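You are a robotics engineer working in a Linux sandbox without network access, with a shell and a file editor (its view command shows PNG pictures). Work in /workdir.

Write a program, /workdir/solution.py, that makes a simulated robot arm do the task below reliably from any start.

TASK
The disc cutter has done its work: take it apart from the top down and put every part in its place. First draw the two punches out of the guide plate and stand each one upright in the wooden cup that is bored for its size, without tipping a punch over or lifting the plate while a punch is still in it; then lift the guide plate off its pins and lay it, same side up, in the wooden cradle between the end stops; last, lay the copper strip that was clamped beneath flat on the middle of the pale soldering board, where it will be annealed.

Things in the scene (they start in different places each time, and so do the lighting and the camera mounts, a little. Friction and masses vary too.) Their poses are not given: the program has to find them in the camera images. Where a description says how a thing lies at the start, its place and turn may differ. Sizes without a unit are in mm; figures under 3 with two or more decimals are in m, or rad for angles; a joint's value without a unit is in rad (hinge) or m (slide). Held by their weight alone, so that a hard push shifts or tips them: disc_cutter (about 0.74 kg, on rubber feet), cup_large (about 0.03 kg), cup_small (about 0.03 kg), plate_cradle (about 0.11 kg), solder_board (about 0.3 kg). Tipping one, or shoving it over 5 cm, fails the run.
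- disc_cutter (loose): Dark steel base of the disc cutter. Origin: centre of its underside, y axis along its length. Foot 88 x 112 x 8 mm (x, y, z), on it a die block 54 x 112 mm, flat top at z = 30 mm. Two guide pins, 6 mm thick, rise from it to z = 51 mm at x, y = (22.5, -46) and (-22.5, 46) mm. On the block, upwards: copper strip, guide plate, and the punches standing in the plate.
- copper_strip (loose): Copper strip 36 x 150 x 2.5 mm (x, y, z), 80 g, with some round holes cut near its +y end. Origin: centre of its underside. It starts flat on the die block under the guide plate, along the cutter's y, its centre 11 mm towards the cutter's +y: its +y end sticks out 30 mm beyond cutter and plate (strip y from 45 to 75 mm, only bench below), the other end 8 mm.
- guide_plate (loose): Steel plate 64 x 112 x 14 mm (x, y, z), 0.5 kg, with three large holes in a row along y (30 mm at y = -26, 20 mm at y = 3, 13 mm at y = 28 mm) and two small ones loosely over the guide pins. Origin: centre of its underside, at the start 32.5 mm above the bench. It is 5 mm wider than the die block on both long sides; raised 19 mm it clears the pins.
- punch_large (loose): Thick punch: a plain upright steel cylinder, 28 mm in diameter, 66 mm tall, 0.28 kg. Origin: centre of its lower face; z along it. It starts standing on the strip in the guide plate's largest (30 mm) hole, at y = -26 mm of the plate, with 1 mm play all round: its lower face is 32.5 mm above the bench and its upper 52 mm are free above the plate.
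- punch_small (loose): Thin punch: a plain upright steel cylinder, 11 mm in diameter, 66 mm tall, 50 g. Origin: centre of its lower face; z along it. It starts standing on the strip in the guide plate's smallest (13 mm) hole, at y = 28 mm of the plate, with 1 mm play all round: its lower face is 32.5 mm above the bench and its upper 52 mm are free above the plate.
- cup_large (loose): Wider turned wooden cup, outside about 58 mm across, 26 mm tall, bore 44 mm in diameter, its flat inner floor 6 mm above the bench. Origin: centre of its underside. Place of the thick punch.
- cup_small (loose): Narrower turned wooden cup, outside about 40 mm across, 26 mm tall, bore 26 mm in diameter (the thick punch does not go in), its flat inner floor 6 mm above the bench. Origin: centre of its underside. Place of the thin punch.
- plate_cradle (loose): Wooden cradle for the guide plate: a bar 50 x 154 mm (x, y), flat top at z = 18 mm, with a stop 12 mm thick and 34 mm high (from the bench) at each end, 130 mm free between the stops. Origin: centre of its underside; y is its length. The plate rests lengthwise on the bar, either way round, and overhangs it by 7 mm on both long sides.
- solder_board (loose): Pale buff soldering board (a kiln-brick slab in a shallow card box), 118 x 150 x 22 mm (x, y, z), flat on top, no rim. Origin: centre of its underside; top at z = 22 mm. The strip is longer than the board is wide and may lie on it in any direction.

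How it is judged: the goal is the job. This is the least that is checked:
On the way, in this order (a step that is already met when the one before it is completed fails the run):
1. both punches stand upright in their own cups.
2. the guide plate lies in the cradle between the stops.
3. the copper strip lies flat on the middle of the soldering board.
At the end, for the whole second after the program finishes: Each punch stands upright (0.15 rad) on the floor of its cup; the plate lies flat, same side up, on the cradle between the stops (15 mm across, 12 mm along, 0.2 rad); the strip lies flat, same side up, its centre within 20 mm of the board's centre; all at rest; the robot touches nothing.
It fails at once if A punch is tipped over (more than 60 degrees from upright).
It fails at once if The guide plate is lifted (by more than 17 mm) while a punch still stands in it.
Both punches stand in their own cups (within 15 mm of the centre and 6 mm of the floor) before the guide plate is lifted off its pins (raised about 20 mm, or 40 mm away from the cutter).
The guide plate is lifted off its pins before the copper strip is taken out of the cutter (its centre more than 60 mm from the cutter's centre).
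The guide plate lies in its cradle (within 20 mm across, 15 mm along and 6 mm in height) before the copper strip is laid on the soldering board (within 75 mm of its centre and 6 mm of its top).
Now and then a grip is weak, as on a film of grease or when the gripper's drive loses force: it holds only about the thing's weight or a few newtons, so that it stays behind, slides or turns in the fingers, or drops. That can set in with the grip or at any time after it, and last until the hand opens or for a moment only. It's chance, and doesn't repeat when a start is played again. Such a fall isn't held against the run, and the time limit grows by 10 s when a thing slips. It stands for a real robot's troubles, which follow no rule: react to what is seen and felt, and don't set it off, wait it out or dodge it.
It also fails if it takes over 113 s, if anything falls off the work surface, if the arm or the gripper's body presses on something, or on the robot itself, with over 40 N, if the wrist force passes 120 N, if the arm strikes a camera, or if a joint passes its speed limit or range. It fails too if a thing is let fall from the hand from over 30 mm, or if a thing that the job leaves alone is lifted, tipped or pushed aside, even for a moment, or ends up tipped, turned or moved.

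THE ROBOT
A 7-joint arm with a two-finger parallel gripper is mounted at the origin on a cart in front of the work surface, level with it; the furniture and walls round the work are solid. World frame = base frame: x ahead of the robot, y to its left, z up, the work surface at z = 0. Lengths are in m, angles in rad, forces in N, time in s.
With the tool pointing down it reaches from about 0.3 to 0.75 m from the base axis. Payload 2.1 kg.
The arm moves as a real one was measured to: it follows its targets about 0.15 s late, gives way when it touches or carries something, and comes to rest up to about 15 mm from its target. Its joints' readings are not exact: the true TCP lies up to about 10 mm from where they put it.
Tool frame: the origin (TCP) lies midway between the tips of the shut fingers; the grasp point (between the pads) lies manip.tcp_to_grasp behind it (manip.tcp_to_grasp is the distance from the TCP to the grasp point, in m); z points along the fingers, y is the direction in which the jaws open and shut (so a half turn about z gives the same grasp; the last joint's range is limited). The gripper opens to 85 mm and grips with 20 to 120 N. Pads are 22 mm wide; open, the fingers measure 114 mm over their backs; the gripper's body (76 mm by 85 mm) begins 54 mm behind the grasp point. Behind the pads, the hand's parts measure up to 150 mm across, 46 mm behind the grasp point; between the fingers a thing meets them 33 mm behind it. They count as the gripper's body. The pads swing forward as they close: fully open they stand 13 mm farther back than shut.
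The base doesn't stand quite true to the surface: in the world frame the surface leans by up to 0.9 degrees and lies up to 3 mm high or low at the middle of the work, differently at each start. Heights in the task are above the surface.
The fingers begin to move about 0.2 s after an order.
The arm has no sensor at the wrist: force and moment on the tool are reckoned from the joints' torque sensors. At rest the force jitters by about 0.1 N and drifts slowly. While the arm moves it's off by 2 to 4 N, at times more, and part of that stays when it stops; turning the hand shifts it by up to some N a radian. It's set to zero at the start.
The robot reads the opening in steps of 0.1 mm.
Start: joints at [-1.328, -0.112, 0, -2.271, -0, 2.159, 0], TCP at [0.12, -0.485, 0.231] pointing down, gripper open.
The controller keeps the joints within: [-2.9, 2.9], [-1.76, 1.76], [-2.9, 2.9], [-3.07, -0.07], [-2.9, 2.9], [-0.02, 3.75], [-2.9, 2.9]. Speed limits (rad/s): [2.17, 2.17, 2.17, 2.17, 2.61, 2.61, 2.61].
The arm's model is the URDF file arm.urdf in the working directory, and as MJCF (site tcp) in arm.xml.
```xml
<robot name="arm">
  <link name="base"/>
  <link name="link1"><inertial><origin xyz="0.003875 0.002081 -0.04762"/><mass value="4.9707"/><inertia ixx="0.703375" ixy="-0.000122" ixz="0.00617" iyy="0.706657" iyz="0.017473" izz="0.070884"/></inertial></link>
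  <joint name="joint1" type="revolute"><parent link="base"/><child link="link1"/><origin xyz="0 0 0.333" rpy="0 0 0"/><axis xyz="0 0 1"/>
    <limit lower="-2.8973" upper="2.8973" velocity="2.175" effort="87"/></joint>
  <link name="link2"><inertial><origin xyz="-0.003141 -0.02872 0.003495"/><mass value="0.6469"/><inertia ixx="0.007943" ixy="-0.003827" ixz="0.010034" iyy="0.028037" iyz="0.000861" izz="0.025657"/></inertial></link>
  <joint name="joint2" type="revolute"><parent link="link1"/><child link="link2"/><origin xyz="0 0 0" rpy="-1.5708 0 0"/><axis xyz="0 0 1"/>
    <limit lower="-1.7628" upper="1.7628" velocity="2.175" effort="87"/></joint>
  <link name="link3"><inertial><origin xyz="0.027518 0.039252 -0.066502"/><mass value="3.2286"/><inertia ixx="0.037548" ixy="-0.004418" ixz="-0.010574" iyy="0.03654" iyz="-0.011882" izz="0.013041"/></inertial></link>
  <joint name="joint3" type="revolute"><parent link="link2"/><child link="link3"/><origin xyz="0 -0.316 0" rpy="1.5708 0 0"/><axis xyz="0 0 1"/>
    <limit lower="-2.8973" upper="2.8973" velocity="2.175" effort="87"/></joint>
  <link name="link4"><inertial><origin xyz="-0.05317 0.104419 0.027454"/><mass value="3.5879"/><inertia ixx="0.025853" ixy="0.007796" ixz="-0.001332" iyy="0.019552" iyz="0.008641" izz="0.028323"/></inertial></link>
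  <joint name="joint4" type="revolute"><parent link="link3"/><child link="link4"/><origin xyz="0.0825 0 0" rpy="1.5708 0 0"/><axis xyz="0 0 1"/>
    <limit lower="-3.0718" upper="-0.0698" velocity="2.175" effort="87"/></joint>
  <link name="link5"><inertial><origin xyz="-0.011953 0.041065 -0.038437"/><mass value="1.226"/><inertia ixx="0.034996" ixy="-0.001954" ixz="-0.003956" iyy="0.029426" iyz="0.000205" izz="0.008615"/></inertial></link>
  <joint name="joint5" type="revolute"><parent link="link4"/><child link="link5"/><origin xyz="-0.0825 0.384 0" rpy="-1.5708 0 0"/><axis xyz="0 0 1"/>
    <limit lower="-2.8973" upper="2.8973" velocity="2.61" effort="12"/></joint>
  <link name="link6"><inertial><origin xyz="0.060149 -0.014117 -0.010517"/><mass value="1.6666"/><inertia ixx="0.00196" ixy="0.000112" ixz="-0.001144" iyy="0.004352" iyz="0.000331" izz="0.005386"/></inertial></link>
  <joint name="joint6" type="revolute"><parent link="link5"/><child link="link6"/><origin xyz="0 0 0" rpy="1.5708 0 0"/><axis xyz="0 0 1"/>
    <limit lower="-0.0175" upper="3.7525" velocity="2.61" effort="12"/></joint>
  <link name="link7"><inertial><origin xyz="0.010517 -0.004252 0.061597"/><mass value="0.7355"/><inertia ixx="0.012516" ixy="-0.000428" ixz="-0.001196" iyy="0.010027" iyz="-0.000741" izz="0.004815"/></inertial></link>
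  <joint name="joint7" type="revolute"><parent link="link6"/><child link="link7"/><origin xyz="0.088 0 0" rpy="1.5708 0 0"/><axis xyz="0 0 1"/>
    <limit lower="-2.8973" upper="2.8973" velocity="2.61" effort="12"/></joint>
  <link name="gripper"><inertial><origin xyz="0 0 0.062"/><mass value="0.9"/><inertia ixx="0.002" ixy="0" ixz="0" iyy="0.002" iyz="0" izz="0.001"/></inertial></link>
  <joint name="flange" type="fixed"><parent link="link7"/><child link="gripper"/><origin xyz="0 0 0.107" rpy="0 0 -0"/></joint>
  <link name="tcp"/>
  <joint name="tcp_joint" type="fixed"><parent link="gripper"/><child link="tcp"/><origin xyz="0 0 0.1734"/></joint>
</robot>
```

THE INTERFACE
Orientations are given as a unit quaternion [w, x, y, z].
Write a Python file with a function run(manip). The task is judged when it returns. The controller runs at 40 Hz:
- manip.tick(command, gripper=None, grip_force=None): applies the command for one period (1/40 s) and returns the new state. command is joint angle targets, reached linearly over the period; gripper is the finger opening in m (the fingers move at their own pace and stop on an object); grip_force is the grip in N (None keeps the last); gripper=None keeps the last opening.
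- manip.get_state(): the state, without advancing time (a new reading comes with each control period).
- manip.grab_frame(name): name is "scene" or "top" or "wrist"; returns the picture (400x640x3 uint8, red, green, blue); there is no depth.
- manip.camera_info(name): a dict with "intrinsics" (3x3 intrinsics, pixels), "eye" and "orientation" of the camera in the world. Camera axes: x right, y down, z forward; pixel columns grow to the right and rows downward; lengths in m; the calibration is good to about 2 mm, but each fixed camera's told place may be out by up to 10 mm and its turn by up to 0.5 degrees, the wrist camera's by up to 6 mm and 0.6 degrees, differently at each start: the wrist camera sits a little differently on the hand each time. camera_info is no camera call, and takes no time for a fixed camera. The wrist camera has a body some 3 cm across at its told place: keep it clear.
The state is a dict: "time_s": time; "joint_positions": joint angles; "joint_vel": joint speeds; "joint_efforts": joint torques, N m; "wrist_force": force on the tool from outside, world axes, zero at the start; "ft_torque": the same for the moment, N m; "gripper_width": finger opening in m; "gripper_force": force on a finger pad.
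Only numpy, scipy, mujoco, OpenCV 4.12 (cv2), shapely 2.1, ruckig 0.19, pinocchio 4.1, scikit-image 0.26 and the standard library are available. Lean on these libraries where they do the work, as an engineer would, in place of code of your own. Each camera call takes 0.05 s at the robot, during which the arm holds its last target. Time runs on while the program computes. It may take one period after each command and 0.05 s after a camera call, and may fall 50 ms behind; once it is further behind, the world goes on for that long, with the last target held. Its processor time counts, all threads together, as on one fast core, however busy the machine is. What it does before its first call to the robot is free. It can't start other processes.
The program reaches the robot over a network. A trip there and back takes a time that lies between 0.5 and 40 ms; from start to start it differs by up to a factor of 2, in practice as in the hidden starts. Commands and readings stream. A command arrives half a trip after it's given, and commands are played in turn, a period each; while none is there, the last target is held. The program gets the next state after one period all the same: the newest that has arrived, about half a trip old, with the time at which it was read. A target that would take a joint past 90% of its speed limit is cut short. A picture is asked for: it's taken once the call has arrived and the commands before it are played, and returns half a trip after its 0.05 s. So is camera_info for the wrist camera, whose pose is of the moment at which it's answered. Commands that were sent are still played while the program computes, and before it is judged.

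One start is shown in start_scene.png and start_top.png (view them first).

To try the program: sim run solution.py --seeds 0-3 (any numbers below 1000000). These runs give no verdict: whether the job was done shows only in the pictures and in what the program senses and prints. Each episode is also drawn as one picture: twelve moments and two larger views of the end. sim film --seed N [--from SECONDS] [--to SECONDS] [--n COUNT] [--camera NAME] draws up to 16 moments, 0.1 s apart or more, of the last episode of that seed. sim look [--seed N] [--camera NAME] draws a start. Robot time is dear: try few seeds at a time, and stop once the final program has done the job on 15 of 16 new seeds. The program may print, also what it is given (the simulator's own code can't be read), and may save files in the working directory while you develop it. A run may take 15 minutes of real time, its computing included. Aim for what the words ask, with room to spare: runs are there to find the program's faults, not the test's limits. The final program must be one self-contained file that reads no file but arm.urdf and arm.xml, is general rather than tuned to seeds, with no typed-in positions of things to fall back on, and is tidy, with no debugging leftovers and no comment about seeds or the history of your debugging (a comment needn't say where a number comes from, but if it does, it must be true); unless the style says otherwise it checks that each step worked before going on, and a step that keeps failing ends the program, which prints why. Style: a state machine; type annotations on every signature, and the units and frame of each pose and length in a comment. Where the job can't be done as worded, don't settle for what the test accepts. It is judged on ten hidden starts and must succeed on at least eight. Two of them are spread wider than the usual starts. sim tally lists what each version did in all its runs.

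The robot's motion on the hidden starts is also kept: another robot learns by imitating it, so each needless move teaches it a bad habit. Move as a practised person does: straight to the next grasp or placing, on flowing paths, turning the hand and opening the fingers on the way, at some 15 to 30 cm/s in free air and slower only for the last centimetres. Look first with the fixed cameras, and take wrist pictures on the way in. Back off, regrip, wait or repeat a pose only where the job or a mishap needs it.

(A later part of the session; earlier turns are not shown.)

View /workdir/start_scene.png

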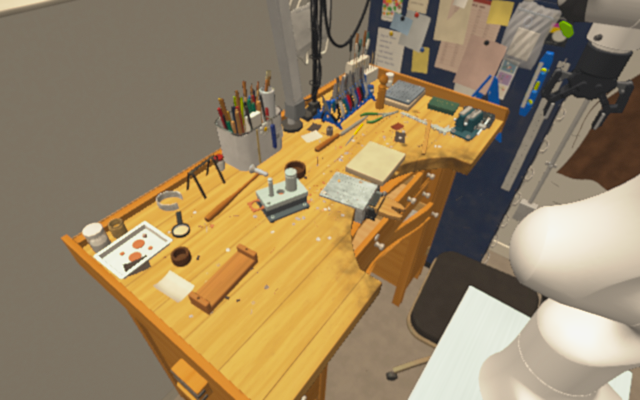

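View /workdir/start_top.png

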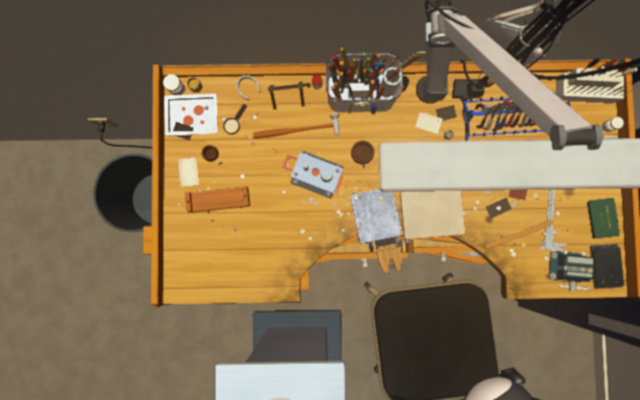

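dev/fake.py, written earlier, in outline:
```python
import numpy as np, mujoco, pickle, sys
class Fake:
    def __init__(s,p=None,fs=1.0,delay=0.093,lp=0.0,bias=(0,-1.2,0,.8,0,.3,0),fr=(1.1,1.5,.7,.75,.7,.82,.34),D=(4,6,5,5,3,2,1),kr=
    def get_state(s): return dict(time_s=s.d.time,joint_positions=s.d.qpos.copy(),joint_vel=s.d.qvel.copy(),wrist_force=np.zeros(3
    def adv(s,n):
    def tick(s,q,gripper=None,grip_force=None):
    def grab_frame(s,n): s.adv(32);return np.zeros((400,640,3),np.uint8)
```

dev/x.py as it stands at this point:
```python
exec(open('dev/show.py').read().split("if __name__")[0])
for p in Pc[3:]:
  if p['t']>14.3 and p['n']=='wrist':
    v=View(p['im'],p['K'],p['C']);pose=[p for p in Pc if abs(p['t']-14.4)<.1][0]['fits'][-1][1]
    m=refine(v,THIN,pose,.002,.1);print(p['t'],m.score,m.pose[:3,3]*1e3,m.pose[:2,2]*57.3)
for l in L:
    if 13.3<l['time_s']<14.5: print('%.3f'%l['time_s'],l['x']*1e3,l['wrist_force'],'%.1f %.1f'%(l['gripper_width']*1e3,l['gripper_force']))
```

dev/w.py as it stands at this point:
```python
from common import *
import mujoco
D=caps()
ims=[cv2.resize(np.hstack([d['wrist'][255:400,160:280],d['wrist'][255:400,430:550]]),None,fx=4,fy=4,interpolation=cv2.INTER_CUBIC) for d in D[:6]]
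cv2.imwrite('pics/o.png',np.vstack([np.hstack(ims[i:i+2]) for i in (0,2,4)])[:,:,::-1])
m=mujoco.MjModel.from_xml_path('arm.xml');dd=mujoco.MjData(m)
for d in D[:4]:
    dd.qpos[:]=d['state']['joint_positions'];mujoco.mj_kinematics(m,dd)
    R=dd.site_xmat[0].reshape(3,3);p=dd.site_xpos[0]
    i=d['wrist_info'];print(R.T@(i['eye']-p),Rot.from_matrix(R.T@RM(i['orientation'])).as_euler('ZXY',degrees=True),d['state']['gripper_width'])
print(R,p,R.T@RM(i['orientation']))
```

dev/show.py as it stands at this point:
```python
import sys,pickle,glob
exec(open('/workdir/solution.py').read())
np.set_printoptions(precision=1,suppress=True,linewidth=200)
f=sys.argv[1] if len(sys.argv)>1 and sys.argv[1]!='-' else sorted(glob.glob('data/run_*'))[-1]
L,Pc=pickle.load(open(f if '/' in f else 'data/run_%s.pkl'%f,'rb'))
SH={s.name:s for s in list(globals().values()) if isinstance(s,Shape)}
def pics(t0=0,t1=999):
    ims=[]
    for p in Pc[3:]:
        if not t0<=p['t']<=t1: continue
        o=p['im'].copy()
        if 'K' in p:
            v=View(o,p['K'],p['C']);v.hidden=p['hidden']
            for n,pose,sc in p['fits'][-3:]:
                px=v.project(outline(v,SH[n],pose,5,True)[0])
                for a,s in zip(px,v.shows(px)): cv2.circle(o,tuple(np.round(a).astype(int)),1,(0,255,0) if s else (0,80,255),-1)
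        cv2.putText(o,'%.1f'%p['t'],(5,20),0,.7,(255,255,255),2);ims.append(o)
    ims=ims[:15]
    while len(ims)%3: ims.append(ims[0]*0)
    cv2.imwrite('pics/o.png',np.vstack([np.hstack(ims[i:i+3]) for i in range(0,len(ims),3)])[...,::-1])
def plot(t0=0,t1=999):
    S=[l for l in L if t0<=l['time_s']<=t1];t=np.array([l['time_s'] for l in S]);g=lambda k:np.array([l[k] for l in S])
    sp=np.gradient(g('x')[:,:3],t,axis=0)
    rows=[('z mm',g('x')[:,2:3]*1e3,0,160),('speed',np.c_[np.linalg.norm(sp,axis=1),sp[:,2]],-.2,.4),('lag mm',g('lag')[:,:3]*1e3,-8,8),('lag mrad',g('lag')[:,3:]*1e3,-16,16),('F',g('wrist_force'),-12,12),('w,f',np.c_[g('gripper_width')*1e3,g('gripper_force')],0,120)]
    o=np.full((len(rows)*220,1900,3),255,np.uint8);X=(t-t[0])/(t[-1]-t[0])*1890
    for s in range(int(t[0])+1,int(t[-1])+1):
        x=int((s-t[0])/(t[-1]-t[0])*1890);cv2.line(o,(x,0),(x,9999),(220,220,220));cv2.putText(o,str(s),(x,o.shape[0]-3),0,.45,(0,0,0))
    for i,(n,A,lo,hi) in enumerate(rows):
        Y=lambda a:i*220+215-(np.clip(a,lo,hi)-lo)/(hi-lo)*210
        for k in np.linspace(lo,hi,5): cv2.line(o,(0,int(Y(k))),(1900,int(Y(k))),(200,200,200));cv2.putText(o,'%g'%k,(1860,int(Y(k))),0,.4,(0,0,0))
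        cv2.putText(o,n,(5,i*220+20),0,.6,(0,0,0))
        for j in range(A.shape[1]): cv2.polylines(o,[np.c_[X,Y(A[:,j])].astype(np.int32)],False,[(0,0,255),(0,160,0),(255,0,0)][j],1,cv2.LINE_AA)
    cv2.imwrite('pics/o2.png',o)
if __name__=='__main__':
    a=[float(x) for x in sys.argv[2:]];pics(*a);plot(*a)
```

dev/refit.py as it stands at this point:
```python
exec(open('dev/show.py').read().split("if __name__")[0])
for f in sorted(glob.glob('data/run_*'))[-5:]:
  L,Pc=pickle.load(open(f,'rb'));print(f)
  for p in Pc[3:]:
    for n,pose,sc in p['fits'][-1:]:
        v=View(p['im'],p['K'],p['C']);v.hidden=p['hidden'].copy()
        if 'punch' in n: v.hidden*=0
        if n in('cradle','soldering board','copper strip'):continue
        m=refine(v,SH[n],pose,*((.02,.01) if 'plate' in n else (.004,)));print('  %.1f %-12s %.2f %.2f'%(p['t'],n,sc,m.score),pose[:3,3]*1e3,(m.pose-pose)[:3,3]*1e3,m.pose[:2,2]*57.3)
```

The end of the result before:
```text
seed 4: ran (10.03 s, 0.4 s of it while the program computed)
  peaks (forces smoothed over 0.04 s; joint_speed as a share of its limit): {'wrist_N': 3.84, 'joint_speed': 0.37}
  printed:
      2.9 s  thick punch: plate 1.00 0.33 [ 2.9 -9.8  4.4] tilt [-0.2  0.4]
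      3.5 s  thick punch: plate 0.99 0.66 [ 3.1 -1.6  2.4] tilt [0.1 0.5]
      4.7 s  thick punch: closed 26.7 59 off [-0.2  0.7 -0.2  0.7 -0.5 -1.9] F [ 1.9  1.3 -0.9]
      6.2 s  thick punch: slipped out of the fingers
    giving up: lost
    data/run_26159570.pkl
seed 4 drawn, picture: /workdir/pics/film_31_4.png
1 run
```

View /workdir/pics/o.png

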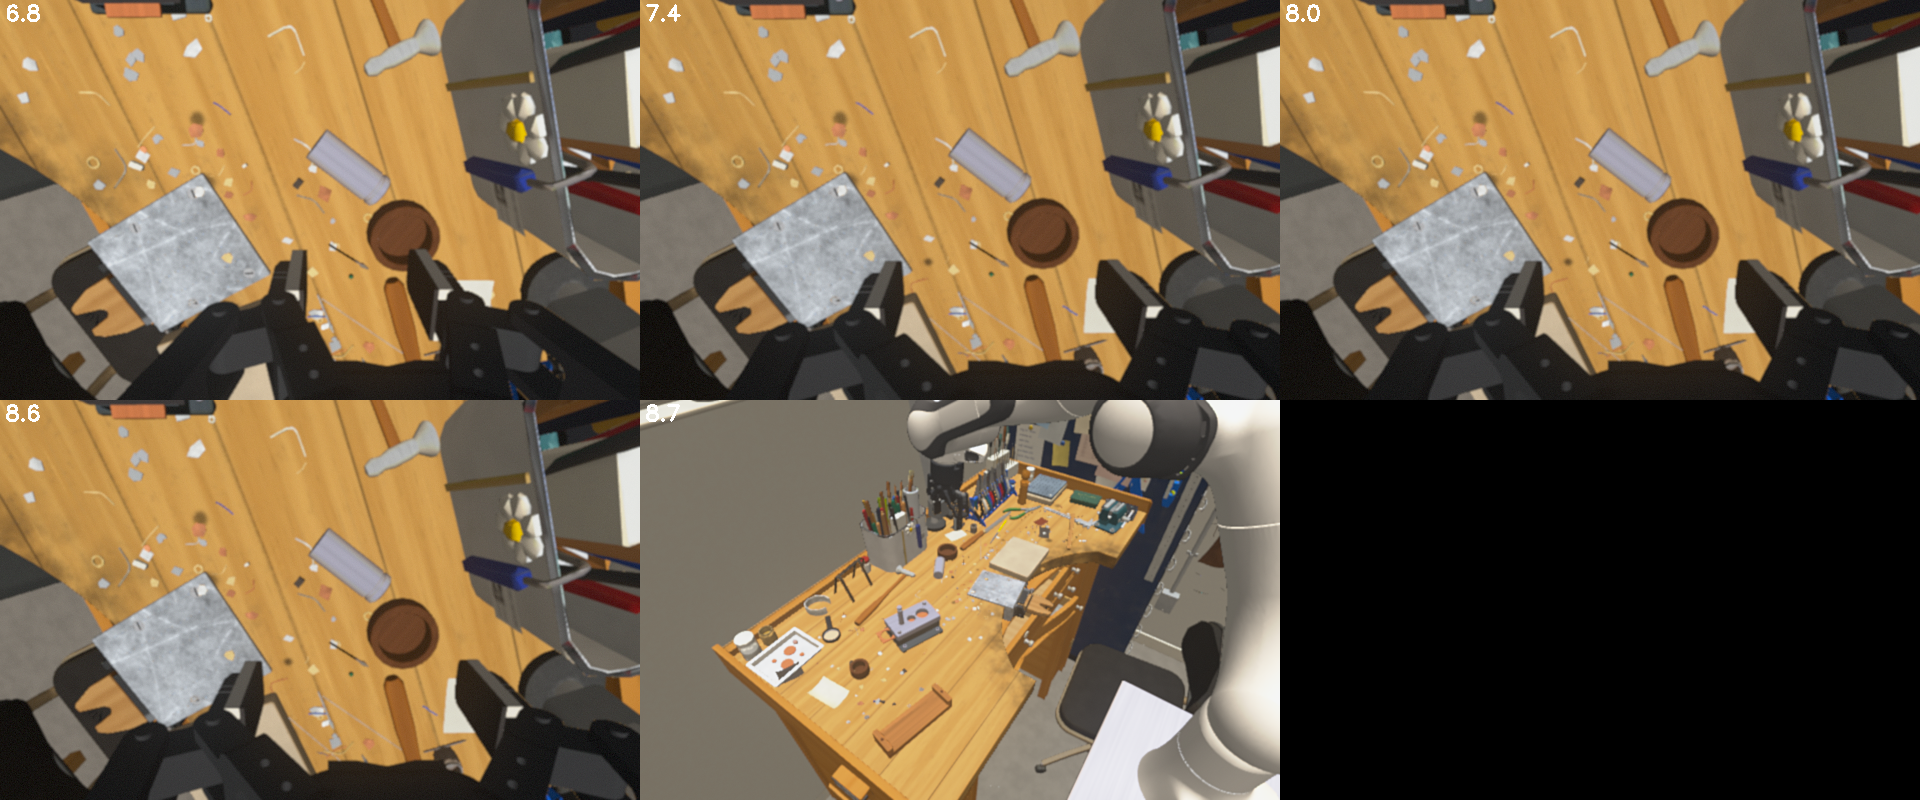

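```bash
cd /workdir; sim run dev/rec.py --seeds 5-12 > log1.txt; grep -E "^seed.*ran|peaks|done|giving|slid|slipp|not |pkl|offset|touch" log1.txt | cut -c1-120
```

```text
seed 5: ran (30.16 s, 0.82 s of it while the program computed)
  peaks (forces smoothed over 0.04 s; joint_speed as a share of its limit): {'wrist_N': 10.09, 'joint_speed': 0.31}
      7.0 s  thick punch: slid 1.00 4
      8.2 s  thick punch: touch True -4.1 lag [ 0.1  0.4 -2.2]
      9.0 s  thick punch: offset [-0.1 -0.6 -3.8] -8.9
     13.3 s  thin punch: slid 1.00 6
     14.4 s  thin punch: touch True -3.3 lag [ 0.2 -0.9 -2.7]
     15.2 s  thin punch: offset [ 0.5  0.6 -2.5] -9.3
     21.0 s  guide plate: touch True -2.5 lag [-0.3 -0.  -2.2]
     21.8 s  guide plate: offset [-0.1  0.1 -4.9] 0.2
     24.7 s  copper strip: touch True 0.4 lag [ 0.4 -0.8 -2.5]
     27.6 s  copper strip: touch True 3.0 lag [-0.1 -0.5 -2.4]
     28.3 s  copper strip: offset [0.4 1.1 1.1] -0.5
    done: all four parts are in their places
    data/run_26219156.pkl
seed 6: ran (28.07 s, 0.63 s of it while the program computed)
  peaks (forces smoothed over 0.04 s; joint_speed as a share of its limit): {'wrist_N': 13.15, 'joint_speed': 0.47}
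      6.3 s  thick punch: slid 0.83 4
      7.5 s  thick punch: touch True -3.3 lag [-0.1  0.1 -2.5]
      8.2 s  thick punch: offset [-0.   0.5 -1.1] -4.2
     12.2 s  thin punch: slid 0.86 6
     13.4 s  thin punch: touch True -1.9 lag [ 0.  -0.8 -2.5]
     14.1 s  thin punch: offset [ 0.4  1.4 -0.5] -5.2
     19.1 s  guide plate: touch True -0.9 lag [-0.1 -0.7 -2.2]
     19.8 s  guide plate: offset [ 0.3  1.7 -2.9] 0.2
     22.1 s  copper strip: touch True -0.0 lag [ 0.4  1.1 -2.1]
     25.5 s  copper strip: touch True 3.6 lag [ 0.2  0.2 -2.4]
     26.2 s  copper strip: offset [-0.5  1.1  1.2] -0.0
    done: all four parts are in their places
    data/run_26218027.pkl
seed 7: ran (27.68 s, 0.33 s of it while the program computed)
  peaks (forces smoothed over 0.04 s; joint_speed as a share of its limit): {'wrist_N': 13.1, 'joint_speed': 0.37}
      5.9 s  thick punch: slid 0.91 3
      7.1 s  thick punch: touch True -1.4 lag [-0.1 -0.3 -2.1]
      7.8 s  thick punch: offset [ 0.3 -0.2 -0.5] -11.0
     11.7 s  thin punch: slid 0.89 5
     12.8 s  thin punch: touch True -0.7 lag [ 0.2 -0.5 -2.6]
     13.6 s  thin punch: offset [ 0.4  0.1 -0.4] -11.1
     18.6 s  guide plate: touch True -1.1 lag [-0.6 -1.  -2.3]
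     19.3 s  guide plate: offset [ 0.5  2.2 -2.3] 0.3
     21.5 s  copper strip: touch True 0.4 lag [ 0.7  0.7 -2.5]
     25.1 s  copper strip: touch True 2.8 lag [-0.  -0.5 -2.1]
     25.8 s  copper strip: offset [ 0.1  1.8 -0.2] -0.2
    done: all four parts are in their places
    data/run_26216884.pkl
seed 8: ran (26.85 s, 0.67 s of it while the program computed)
  peaks (forces smoothed over 0.04 s; joint_speed as a share of its limit): {'wrist_N': 11.01, 'joint_speed': 0.44}
      6.8 s  thick punch: slid 0.94 3
      7.8 s  thick punch: touch True 0.3 lag [ 0.2  0.3 -2.3]
      8.6 s  thick punch: offset [ 0.2 -0.5  0.4] 13.9
     12.6 s  thin punch: slid 0.89 6
     13.7 s  thin punch: touch True -2.8 lag [-0.1 -0.9 -2.2]
     14.5 s  thin punch: offset [ 0.4  0.2 -2.2] 14.2
     19.4 s  guide plate: touch True 0.5 lag [-1.1  0.2 -2.6]
     20.2 s  guide plate: offset [ 1.5  1.3 -2.1] -0.2
     22.3 s  copper strip: touch True -0.2 lag [ 0.8  0.6 -2.6]
     23.0 s  copper strip: slipped out of the fingers
    giving up: lost
    data/run_26222138.pkl
seed 9: ran (28.61 s, 0.69 s of it while the program computed)
  peaks (forces smoothed over 0.04 s; joint_speed as a share of its limit): {'wrist_N': 14.7, 'joint_speed': 0.43}
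      6.3 s  thick punch: slid 1.00 1
      7.5 s  thick punch: touch True -0.9 lag [ 0.1  0.4 -2.5]
      8.2 s  thick punch: offset [-0.1 -0.7 -0.8] 14.1
     12.2 s  thin punch: slid 1.00 5
     13.3 s  thin punch: touch True -2.0 lag [ 0.1 -0.5 -2. ]
     14.1 s  thin punch: offset [ 0.4  0.4 -1. ] 13.5
     19.5 s  guide plate: touch True -0.2 lag [-0.3  0.2 -2.6]
     20.3 s  guide plate: offset [-0.4 -0.2 -3.4] 0.1
     23.2 s  copper strip: touch True -0.2 lag [ 0.5  0.2 -2.6]
     26.0 s  copper strip: touch True 3.5 lag [-0.  -0.7 -2. ]
     26.8 s  copper strip: offset [0.6 1.5 1.9] -0.3
    done: all four parts are in their places
    data/run_26262230.pkl
seed 10: ran (9.16 s, 0.68 s of it while the program computed)
  peaks (forces smoothed over 0.04 s; joint_speed as a share of its limit): {'wrist_N': 2.68, 'joint_speed': 0.32}
      5.3 s  thick punch: slipped out of the fingers
    giving up: lost
    data/run_26248212.pkl
seed 11: ran (20.57 s, 0.79 s of it while the program computed)
  peaks (forces smoothed over 0.04 s; joint_speed as a share of its limit): {'wrist_N': 12.79, 'joint_speed': 0.47}
      6.2 s  thick punch: slid 1.00 3
      7.4 s  thick punch: touch True -0.7 lag [ 0.4 -0.1 -2.2]
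      8.1 s  thick punch: offset [0.  0.2 1.4] -21.1
     12.0 s  thin punch: slid 0.79 6
     13.2 s  thin punch: touch True -1.8 lag [ 0.1 -0.7 -2.2]
     13.9 s  thin punch: offset [ 0.8  0.5 -0.8] -20.3
     16.7 s  guide plate: slipped out of the fingers
    giving up: lost
    data/run_26264543.pkl
seed 12: ran (21.67 s, 0.62 s of it while the program computed)
  peaks (forces smoothed over 0.04 s; joint_speed as a share of its limit): {'wrist_N': 12.43, 'joint_speed': 0.32}
      7.0 s  thick punch: slid 0.35 15
      8.0 s  thick punch: touch True 2.4 lag [ 0.4  0.2 -2.2]
      8.7 s  thick punch: offset [ 0.1 -0.4  1.7] -14.2
     13.0 s  thin punch: slid 1.00 5
     14.1 s  thin punch: touch True -3.6 lag [-0.1 -0.2 -2.2]
     14.9 s  thin punch: offset [ 0.1 -0.7 -2.6] -13.8
     17.8 s  guide plate: slipped out of the fingers
    giving up: lost
    data/run_26267558.pkl
```

```bash
cd /workdir; cat > dev/x.py <<'E'
exec(open('dev/show.py').read().split("if __name__")[0])
t0=float(sys.argv[2]);t1=float(sys.argv[3])
for l in L[::2]:
    if t0<l['time_s']<t1: print('%.3f'%l['time_s'],l['x'][:3]*1e3,l['wrist_force'],'%.1f %.1f'%(l['gripper_width']*1e3,l['gripper_force']))
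E
i=0; for a in "26222138 22.5 23.1" "26248212 4.4 5.4" "26264543 16 16.8" "26267558 17.1 17.9"; do echo $a; python dev/x.py $a; set -- $a; python dev/show.py $1 $3 $(python -c "print($3+2)"); cp pics/o.png pics/s$i.png; i=$((i+1)); done;  python dev/x.py 26267558 4.6 7;python dev/show.py 26267558 3.3 9;python -c "
import cv2,numpy as np
cv2.imwrite('pics/o.png',np.vstack([cv2.imread('pics/%s.png'%n)[:400] for n in ('s0','s1','s2','s3','o')]))"
```

View /workdir/pics/o.png

```text
26222138 22.5 23.1
22.542 [609.2  64.4  31. ] [-4.8  0.6  7.2] 44.0 3.2
22.592 [610.   64.5  31.4] [2.1 1.2 4.1] 40.5 1.0
22.642 [610.9  64.7  32.3] [-1.3 -0.6  2.8] 34.4 29.9
22.692 [611.   64.7  32.3] [0.3 0.7 4. ] 34.3 32.3
22.742 [611.   64.7  32.3] [0.2 0.7 3.2] 34.3 31.6
22.792 [611.   64.7  32.3] [-0.1  0.5  2.8] 34.3 31.4
22.842 [611.3  64.7  32.8] [-1.2  0.1 -0.6] 34.3 29.9
22.892 [611.6  64.7  34. ] [-0.5 -0.1 -0.7] 35.4 10.4
22.942 [611.8  64.8  36.8] [-0.3  0.3 -0.8] 35.5 0.0
22.992 [612.1  64.8  41.2] [-0.5  1.3 -0.8] 28.8 0.0
23.042 [612.3  64.8  46.6] [ 0.4  2.  -1.6] 20.8 0.0
23.092 [612.4  64.8  52.3] [ 0.2  2.1 -0.2] 12.8 0.0
26248212 4.4 5.4
4.433 [ 557.  -103.8   66.2] [0.  0.  0.3] 54.0 0.0
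4.483 [ 557.  -103.9   66.2] [ 0.3 -0.   1.2] 54.0 0.0
4.533 [ 557.  -104.    66.2] [-0.3 -0.3  0.4] 49.3 0.0
4.583 [ 556.9 -104.1   66.2] [-0.5 -0.1  0.6] 42.0 0.0
4.633 [ 556.9 -104.2   66.2] [-0.5  0.   0.4] 34.5 0.0
4.683 [ 557.  -104.3   66.2] [-2.   0.2  9.9] 27.2 29.9
4.733 [ 557.2 -104.4   66.5] [-0.7 -0.5 -3. ] 26.8 59.0
4.783 [ 557.  -104.3   66.4] [-1.5  0.1  0.2] 26.8 59.2
4.833 [ 557.  -104.3   66.4] [-1.6  0.1 -0.6] 26.8 59.2
4.883 [ 557.  -104.3   66.4] [-1.5  0.1 -0.9] 26.8 59.2
4.933 [ 557.2 -104.4   66.7] [-1.7  0.1 -4.2] 26.8 59.1
4.983 [ 557.5 -104.4   67.9] [-1.7  1.3 -4. ] 27.7 13.6
5.033 [ 557.9 -104.5   71.1] [-1.5 -0.2 -3. ] 27.8 5.7
5.083 [ 558.2 -104.5   76.2] [-1.2  0.6 -2.2] 27.8 4.5
5.133 [ 558.4 -104.6   82.2] [-1.3  0.4 -0.4] 27.8 3.7
5.183 [ 558.5 -104.6   88.4] [-1.5  1.2 -2.3] 27.8 2.8
5.233 [ 558.5 -104.6   94.5] [-1.3  0.  -0.6] 27.8 2.5
5.283 [ 558.5 -104.6  100.5] [-1.1  0.3 -1.3] 27.3 4.0
5.333 [ 558.5 -104.6  106.2] [ 0.3  0.9 -0.6] 22.5 0.0
5.383 [ 558.6 -104.6  111.9] [-0.3  0.7 -1.7] 14.4 0.0
26264543 16 16.8
16.008 [544.8 -92.7  22.5] [-0.9  0.   1.5] 85.0 0.0
16.058 [544.8 -92.7  22.5] [-0.7  0.1  1.4] 82.7 0.0
16.108 [544.8 -92.7  22.5] [-0.5  0.2  1.5] 76.2 0.0
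16.158 [544.8 -92.7  22.5] [-0.6  0.1  1.3] 69.3 0.0
16.208 [544.9 -92.7  22.7] [-14.2   2.4  44.8] 62.6 77.2
16.258 [545.7 -92.9  23.9] [-0.3 -0.2 -1.6] 62.3 89.2
16.308 [545.3 -92.8  23.1] [-1.8  1.   9.8] 62.3 91.0
16.358 [545.4 -92.8  23.2] [0.5 0.6 1.9] 62.3 89.9
16.408 [545.4 -92.8  23.3] [0.6 0.7 0.3] 62.3 89.7
16.458 [545.6 -92.8  23.7] [-0.4  0.5 -3.2] 63.2 44.5
16.508 [545.9 -92.9  25.1] [-1.7  0.  -2.7] 63.7 13.4
16.558 [546.  -92.9  28.7] [-2.6  1.1 -3. ] 63.7 9.3
16.608 [546.  -92.9  34.3] [-2.   0.8 -1.2] 63.7 7.3
16.658 [546.  -92.9  40.9] [-0.9 -0.4  0.1] 63.7 1.8
16.708 [547.2 -93.1  48.2] [-2.5  0.2  1.3] 57.0 0.0
16.758 [548.3 -93.3  55.3] [-0.6  0.  -0.5] 49.5 0.0
26267558 17.1 17.9
17.150 [613.    5.5  27. ] [-2.3  0.2 -0.1] 82.7 0.0
17.200 [613.    5.5  27. ] [-2.4  0.1 -0.2] 76.2 0.0
17.250 [613.    5.5  27. ] [-2.5  0.4 -0.4] 69.3 0.0
17.300 [613.2   5.5  27.2] [-17.4  -0.4  34.7] 62.5 77.8
17.350 [614.4   5.5  28.7] [-0.4  1.7 -3.3] 62.2 92.2
17.400 [613.9   5.5  27.6] [-6.5  2.1 16.3] 62.2 95.2
17.450 [614.    5.5  27.7] [-2.3  1.7  0.3] 62.2 92.9
17.500 [614.1   5.5  27.8] [-2.4  1.6 -0. ] 62.2 92.8
17.550 [614.3   5.5  28.2] [-2.6  1.5 -4.4] 62.2 92.1
17.600 [614.5   5.5  29.3] [-2.2  1.1 -5. ] 62.2 90.5
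17.650 [614.7   5.5  32. ] [-3.2  1.3 -6. ] 62.2 84.0
17.700 [614.8   5.5  36.4] [-3.7  0.1 -5. ] 61.8 83.1
17.750 [614.8   5.5  42. ] [-4.2  1.4 -5. ] 60.8 86.7
17.800 [616.6   5.5  48.7] [-4.5  1.2 -2.1] 56.2 0.0
17.850 [618.2   5.5  56.7] [-3.2  1.5 -0.5] 48.7 0.0
4.608 [606.4 -19.4  67.8] [-3.8  1.3 -0.8] 54.0 0.0
4.658 [606.5 -19.4  66.3] [-3.2  1.7 -1.1] 54.0 0.0
4.708 [606.6 -19.4  66. ] [-2.6  2.2 -0.1] 54.0 0.0
4.758 [606.6 -19.4  66. ] [-2.6  2.3  0.4] 54.0 0.0
4.808 [606.6 -19.4  66. ] [-2.5  2.   0.2] 48.2 0.0
4.858 [606.6 -19.4  66. ] [-3.   1.9 -0.1] 40.8 0.0
4.908 [606.6 -19.4  66. ] [-2.8  1.7  0.2] 33.3 0.0
4.958 [606.7 -19.4  66.1] [-4.2  2.2  4.1] 26.8 59.7
5.008 [606.9 -19.4  66.3] [-2.4  1.8  2. ] 26.8 59.3
5.058 [606.9 -19.4  66.3] [-2.2  1.8  1.4] 26.8 59.2
5.108 [606.9 -19.4  66.3] [-2.3  1.6  1.2] 26.8 59.2
5.158 [607.1 -19.4  66.5] [-2.2  1.8 -2. ] 26.8 59.1
5.208 [607.4 -19.4  67.5] [-2.4  1.3 -3.3] 26.8 59.1
5.258 [607.7 -19.4  69.8] [-1.7  1.4 -3.1] 26.8 59.1
5.308 [607.9 -19.5  73.8] [-2.9  1.8 -4.1] 26.8 59.1
5.358 [607.9 -19.4  78.9] [-1.6 -0.1 -3.6] 26.8 59.1
5.408 [608.  -19.5  84.4] [-2.2  0.5 -2.4] 26.8 59.1
5.458 [608.3 -19.5  90.1] [-1.7  0.8 -3.2] 26.8 59.1
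5.508 [608.5 -19.5  95.9] [-1.9  0.6 -3. ] 26.8 59.1
5.558 [608.5 -19.5 101.7] [-1.9  0.1 -2.8] 26.8 59.1
5.608 [608.5 -19.5 107.3] [-1.2  0.3 -3.3] 26.8 59.1
5.658 [608.5 -19.5 112.9] [-1.2  1.4 -4.2] 26.8 59.1
5.708 [608.4 -19.5 118.4] [-2.2  1.2 -4. ] 26.8 59.1
5.758 [608.4 -19.5 123.8] [-2.2  0.9 -3.7] 26.8 59.1
5.808 [608.4 -19.2 129.2] [-2.9 -0.4 -3.1] 26.8 59.1
5.858 [608.7 -17.9 134.6] [-1.5 -1.7 -3. ] 26.8 59.1
5.908 [609.5 -14.4 139.9] [-2.9 -1.3 -3.1] 26.8 59.1
5.958 [610.8  -8.4 144.7] [-1.3 -1.  -0.9] 26.8 59.1
6.008 [612.6   0.2 148.3] [-2.6 -0.7 -1.4] 26.8 57.8
6.058 [614.8  11.  150.6] [ 0.7 -1.2 -0.8] 26.8 55.6
6.108 [617.4  23.3 151.7] [-0.8 -0.9 -1.2] 26.8 55.3
6.158 [620.2  36.4 152.3] [-3.3 -1.5 -1.3] 26.8 55.3
6.208 [623.1  49.5 152.5] [-1.7 -1.  -3.5] 26.8 55.3
6.258 [626.   62.7 152.6] [-2.6 -0.6 -2.5] 26.8 55.3
6.308 [629.   75.8 152.4] [-1.1 -1.1 -2.5] 26.8 55.3
6.358 [631.9  89.  151.9] [-0.7 -0.8 -1.5] 26.8 55.3
6.408 [634.9 102.1 150.2] [-0.5 -0.  -1.4] 26.8 55.3
6.458 [638.  115.3 147.2] [-0.9 -0.2 -1.2] 26.8 55.3
6.508 [641.  128.5 143. ] [-2.6 -1.6 -1.2] 26.8 55.3
6.558 [643.9 141.6 138.3] [-3.6 -1.4 -1.7] 26.8 55.3
6.608 [646.9 154.8 133.4] [-0.1  1.1 -1.8] 26.8 55.3
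6.658 [649.9 167.8 128.7] [-1.2  0.3 -1.6] 26.8 55.3
6.708 [652.6 180.3 123.9] [-2.2  1.8 -1.7] 26.8 55.3
6.758 [655.1 191.5 119.1] [-1.4  2.4  0.1] 26.8 55.3
6.808 [657.  200.6 114.3] [ 0.3  1.8 -0.7] 26.8 55.3
6.858 [658.  207.3 109.5] [-1.4  2.5 -2. ] 26.8 55.3
6.992 [658.4 214.2  96.7] [ 0.3  2.8 -1.4] 26.8 55.3
```

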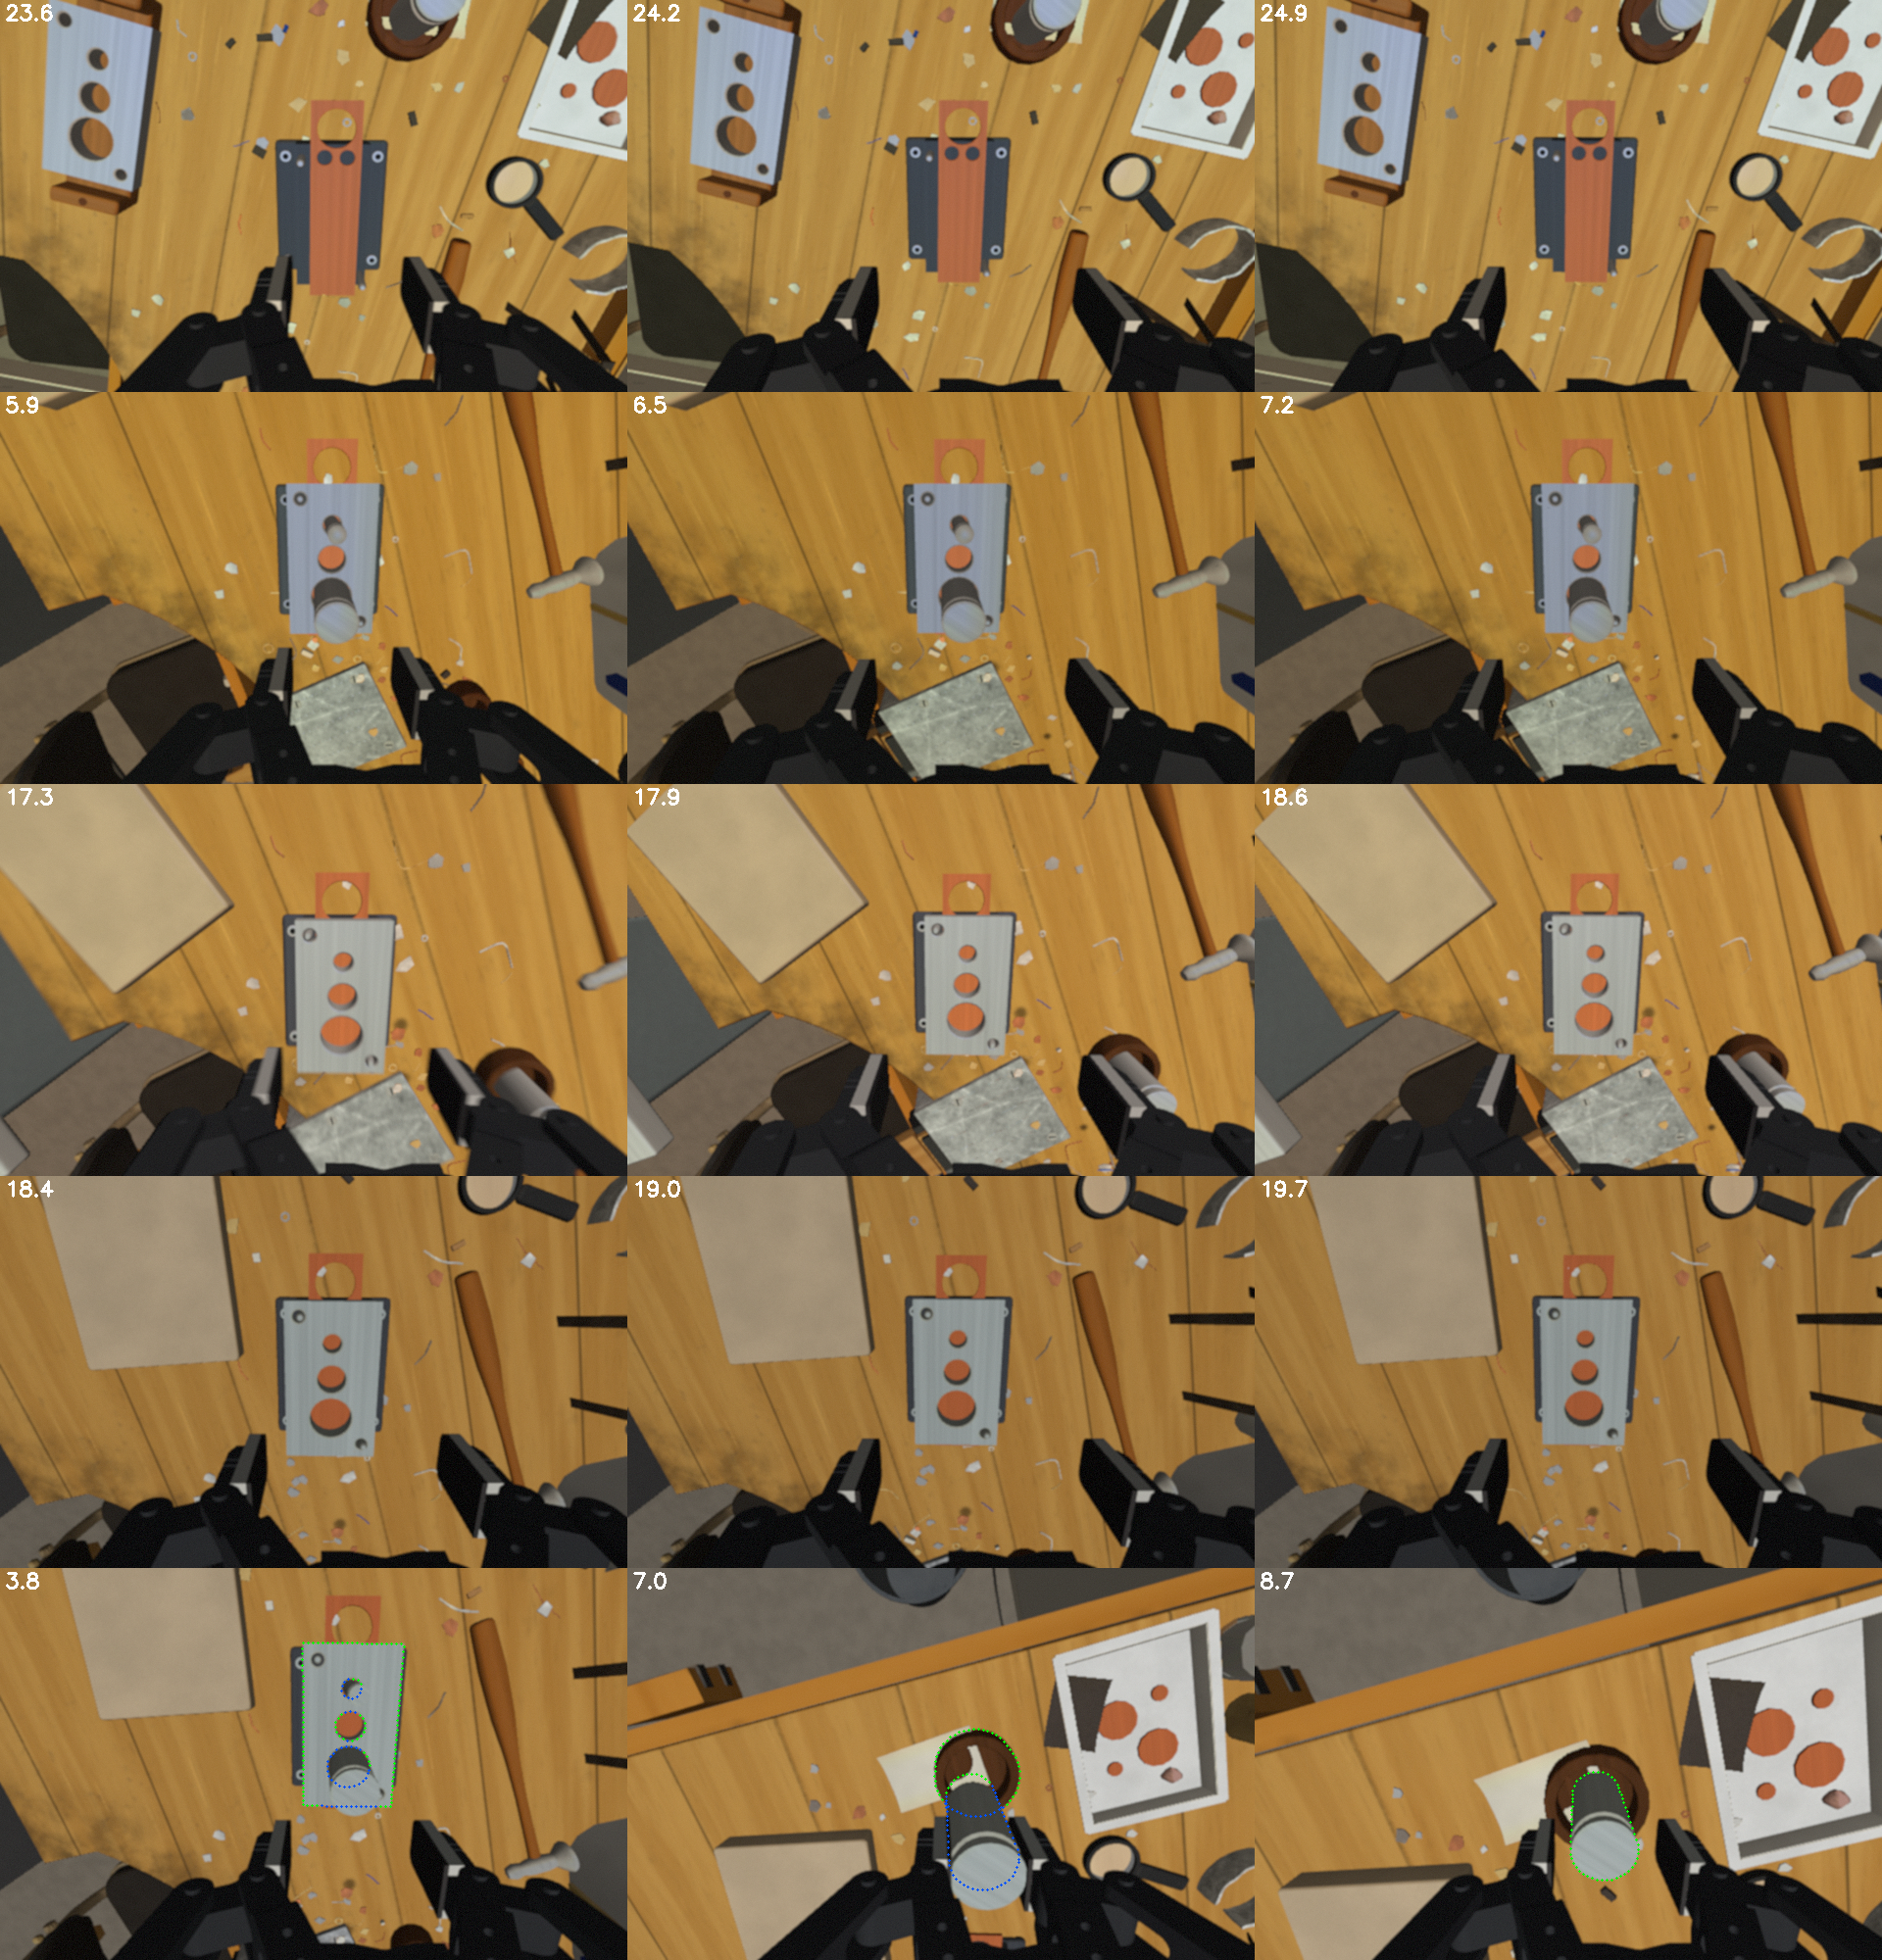

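```bash
cd /workdir; cat > dev/x.py <<'E'
exec(open('dev/show.py').read().split("if __name__")[0])
L,Pc=pickle.load(open('data/run_26159570.pkl','rb'));p=Pc[-2]
cv2.imwrite('pics/o.png',cv2.resize(p['im'][115:215,295:405,::-1],None,fx=8,fy=8,interpolation=cv2.INTER_CUBIC))
from fake import Fake
for f in sorted(glob.glob('data/run_*'))[-8:]:
  L,Pc=pickle.load(open(f,'rb'));print(f)
  M=None
  for p in Pc[3:]:
    if not p['fits']: continue
    n=p['fits'][-1][0];part={x.place.name:x for x in PARTS}.get(n)
    if not part: continue
    t=np.array([l['time_s'] for l in L]);x=np.array([np.interp(p['t']-.055,t,[l['x'][j] for l in L]) for j in range(6)]);tool=tool_pose(x)
    v=View(p['im'],p['K'],p['C']);v.hide([apply(tool,q) for q in hand_pieces(part.width-.0013)])
    g=make_pose((0,0,part.tips-pad_setback(part.width)));g[:3,:3]=GRIP_AXES;pose=tool@np.linalg.inv(g)
    m=refine(v,part.shape,pose@make_pose((0,0,-.002*part.is_punch)),.01,.1,.003);d=np.linalg.inv(pose)@m.pose
    print('  %-12s %.2f %.2f'%(part.shape.name,m.score,m.seen),d[:3,3]*1e3,Rotation.from_matrix(d[:3,:3]).as_rotvec()*57.3)
E
python dev/x.py
```

View /workdir/pics/o.png

```text
data/run_26216884.pkl
  thick punch  0.94 0.28 [ 0.6 -0.3 -1.9] [-0.9  1.8 -0.4]
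  thin punch   1.00 0.30 [ 1.1  0.4 -8.7] [ 2.   0.  -0.2]
  guide plate  1.00 0.52 [-0.2  2.8 -2.4] [ 0.9 -1.8  0.5]
  copper strip 1.00 0.47 [-0.1  0.9 -1.7] [ 0.4  0.3 -0. ]
data/run_26218027.pkl
  thick punch  1.00 0.26 [0.9 1.8 1.4] [-0.3  0.3  0.3]
  thin punch   1.00 0.27 [ 1.2  2.2 -2.9] [-0.6  0.3 -0.2]
  guide plate  1.00 0.53 [ 0.   2.9 -1.8] [ 0.2 -1.1  0.4]
  copper strip 1.00 0.48 [-0.   0.7 -1.4] [-0.4  0.1 -0.1]
data/run_26219156.pkl
  thick punch  1.00 0.25 [ 0.9 -0.3 -2.2] [-0.1 -0.9  0.7]
  thin punch   1.00 0.25 [ 0.4  1.1 -6.2] [ 1.3 -0.5  0.1]
  guide plate  1.00 0.47 [ 0.3  0.9 -1.9] [ 1.1 -1.5  0.3]
  copper strip 1.00 0.47 [-0.5  1.4 -1.6] [ 0.   0.1 -0.5]
data/run_26222138.pkl
  thick punch  1.00 0.29 [ 0.6  0.5 -3.1] [ 1.2 -2.   0.5]
  thin punch   1.00 0.25 [-0.   0.3 -3. ] [-1.8  0.2  0.1]
  guide plate  1.00 0.53 [-0.3  2.6 -3.2] [ 0.  -1.6  0.1]
data/run_26248212.pkl
data/run_26262230.pkl
  thick punch  1.00 0.25 [0.7 0.1 1.4] [-0.4 -0.7 -0.3]
  thin punch   1.00 0.27 [ 1.2  1.5 -1.8] [-1.2 -0.2 -0.4]
  guide plate  1.00 0.50 [ 0.6  0.2 -2.1] [ 0.2 -0.7  0.2]
  copper strip 1.00 0.48 [-0.2  1.9 -1.4] [-0.8 -0.3 -0.2]
data/run_26264543.pkl
  thick punch  1.00 0.27 [ 1.   0.6 -0.6] [-0.8  1.1  0.1]
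  thin punch   1.00 0.29 [ 0.6 -0.3 -7.6] [ 0.3 -0.1 -0.4]
data/run_26267558.pkl
  thick punch  0.94 0.26 [0.1 1.6 1.9] [ 1.  -2.1 -0.3]
  thin punch   1.00 0.22 [ 0.2  0.1 -1.5] [-1.8 -0.1 -0.4]
```

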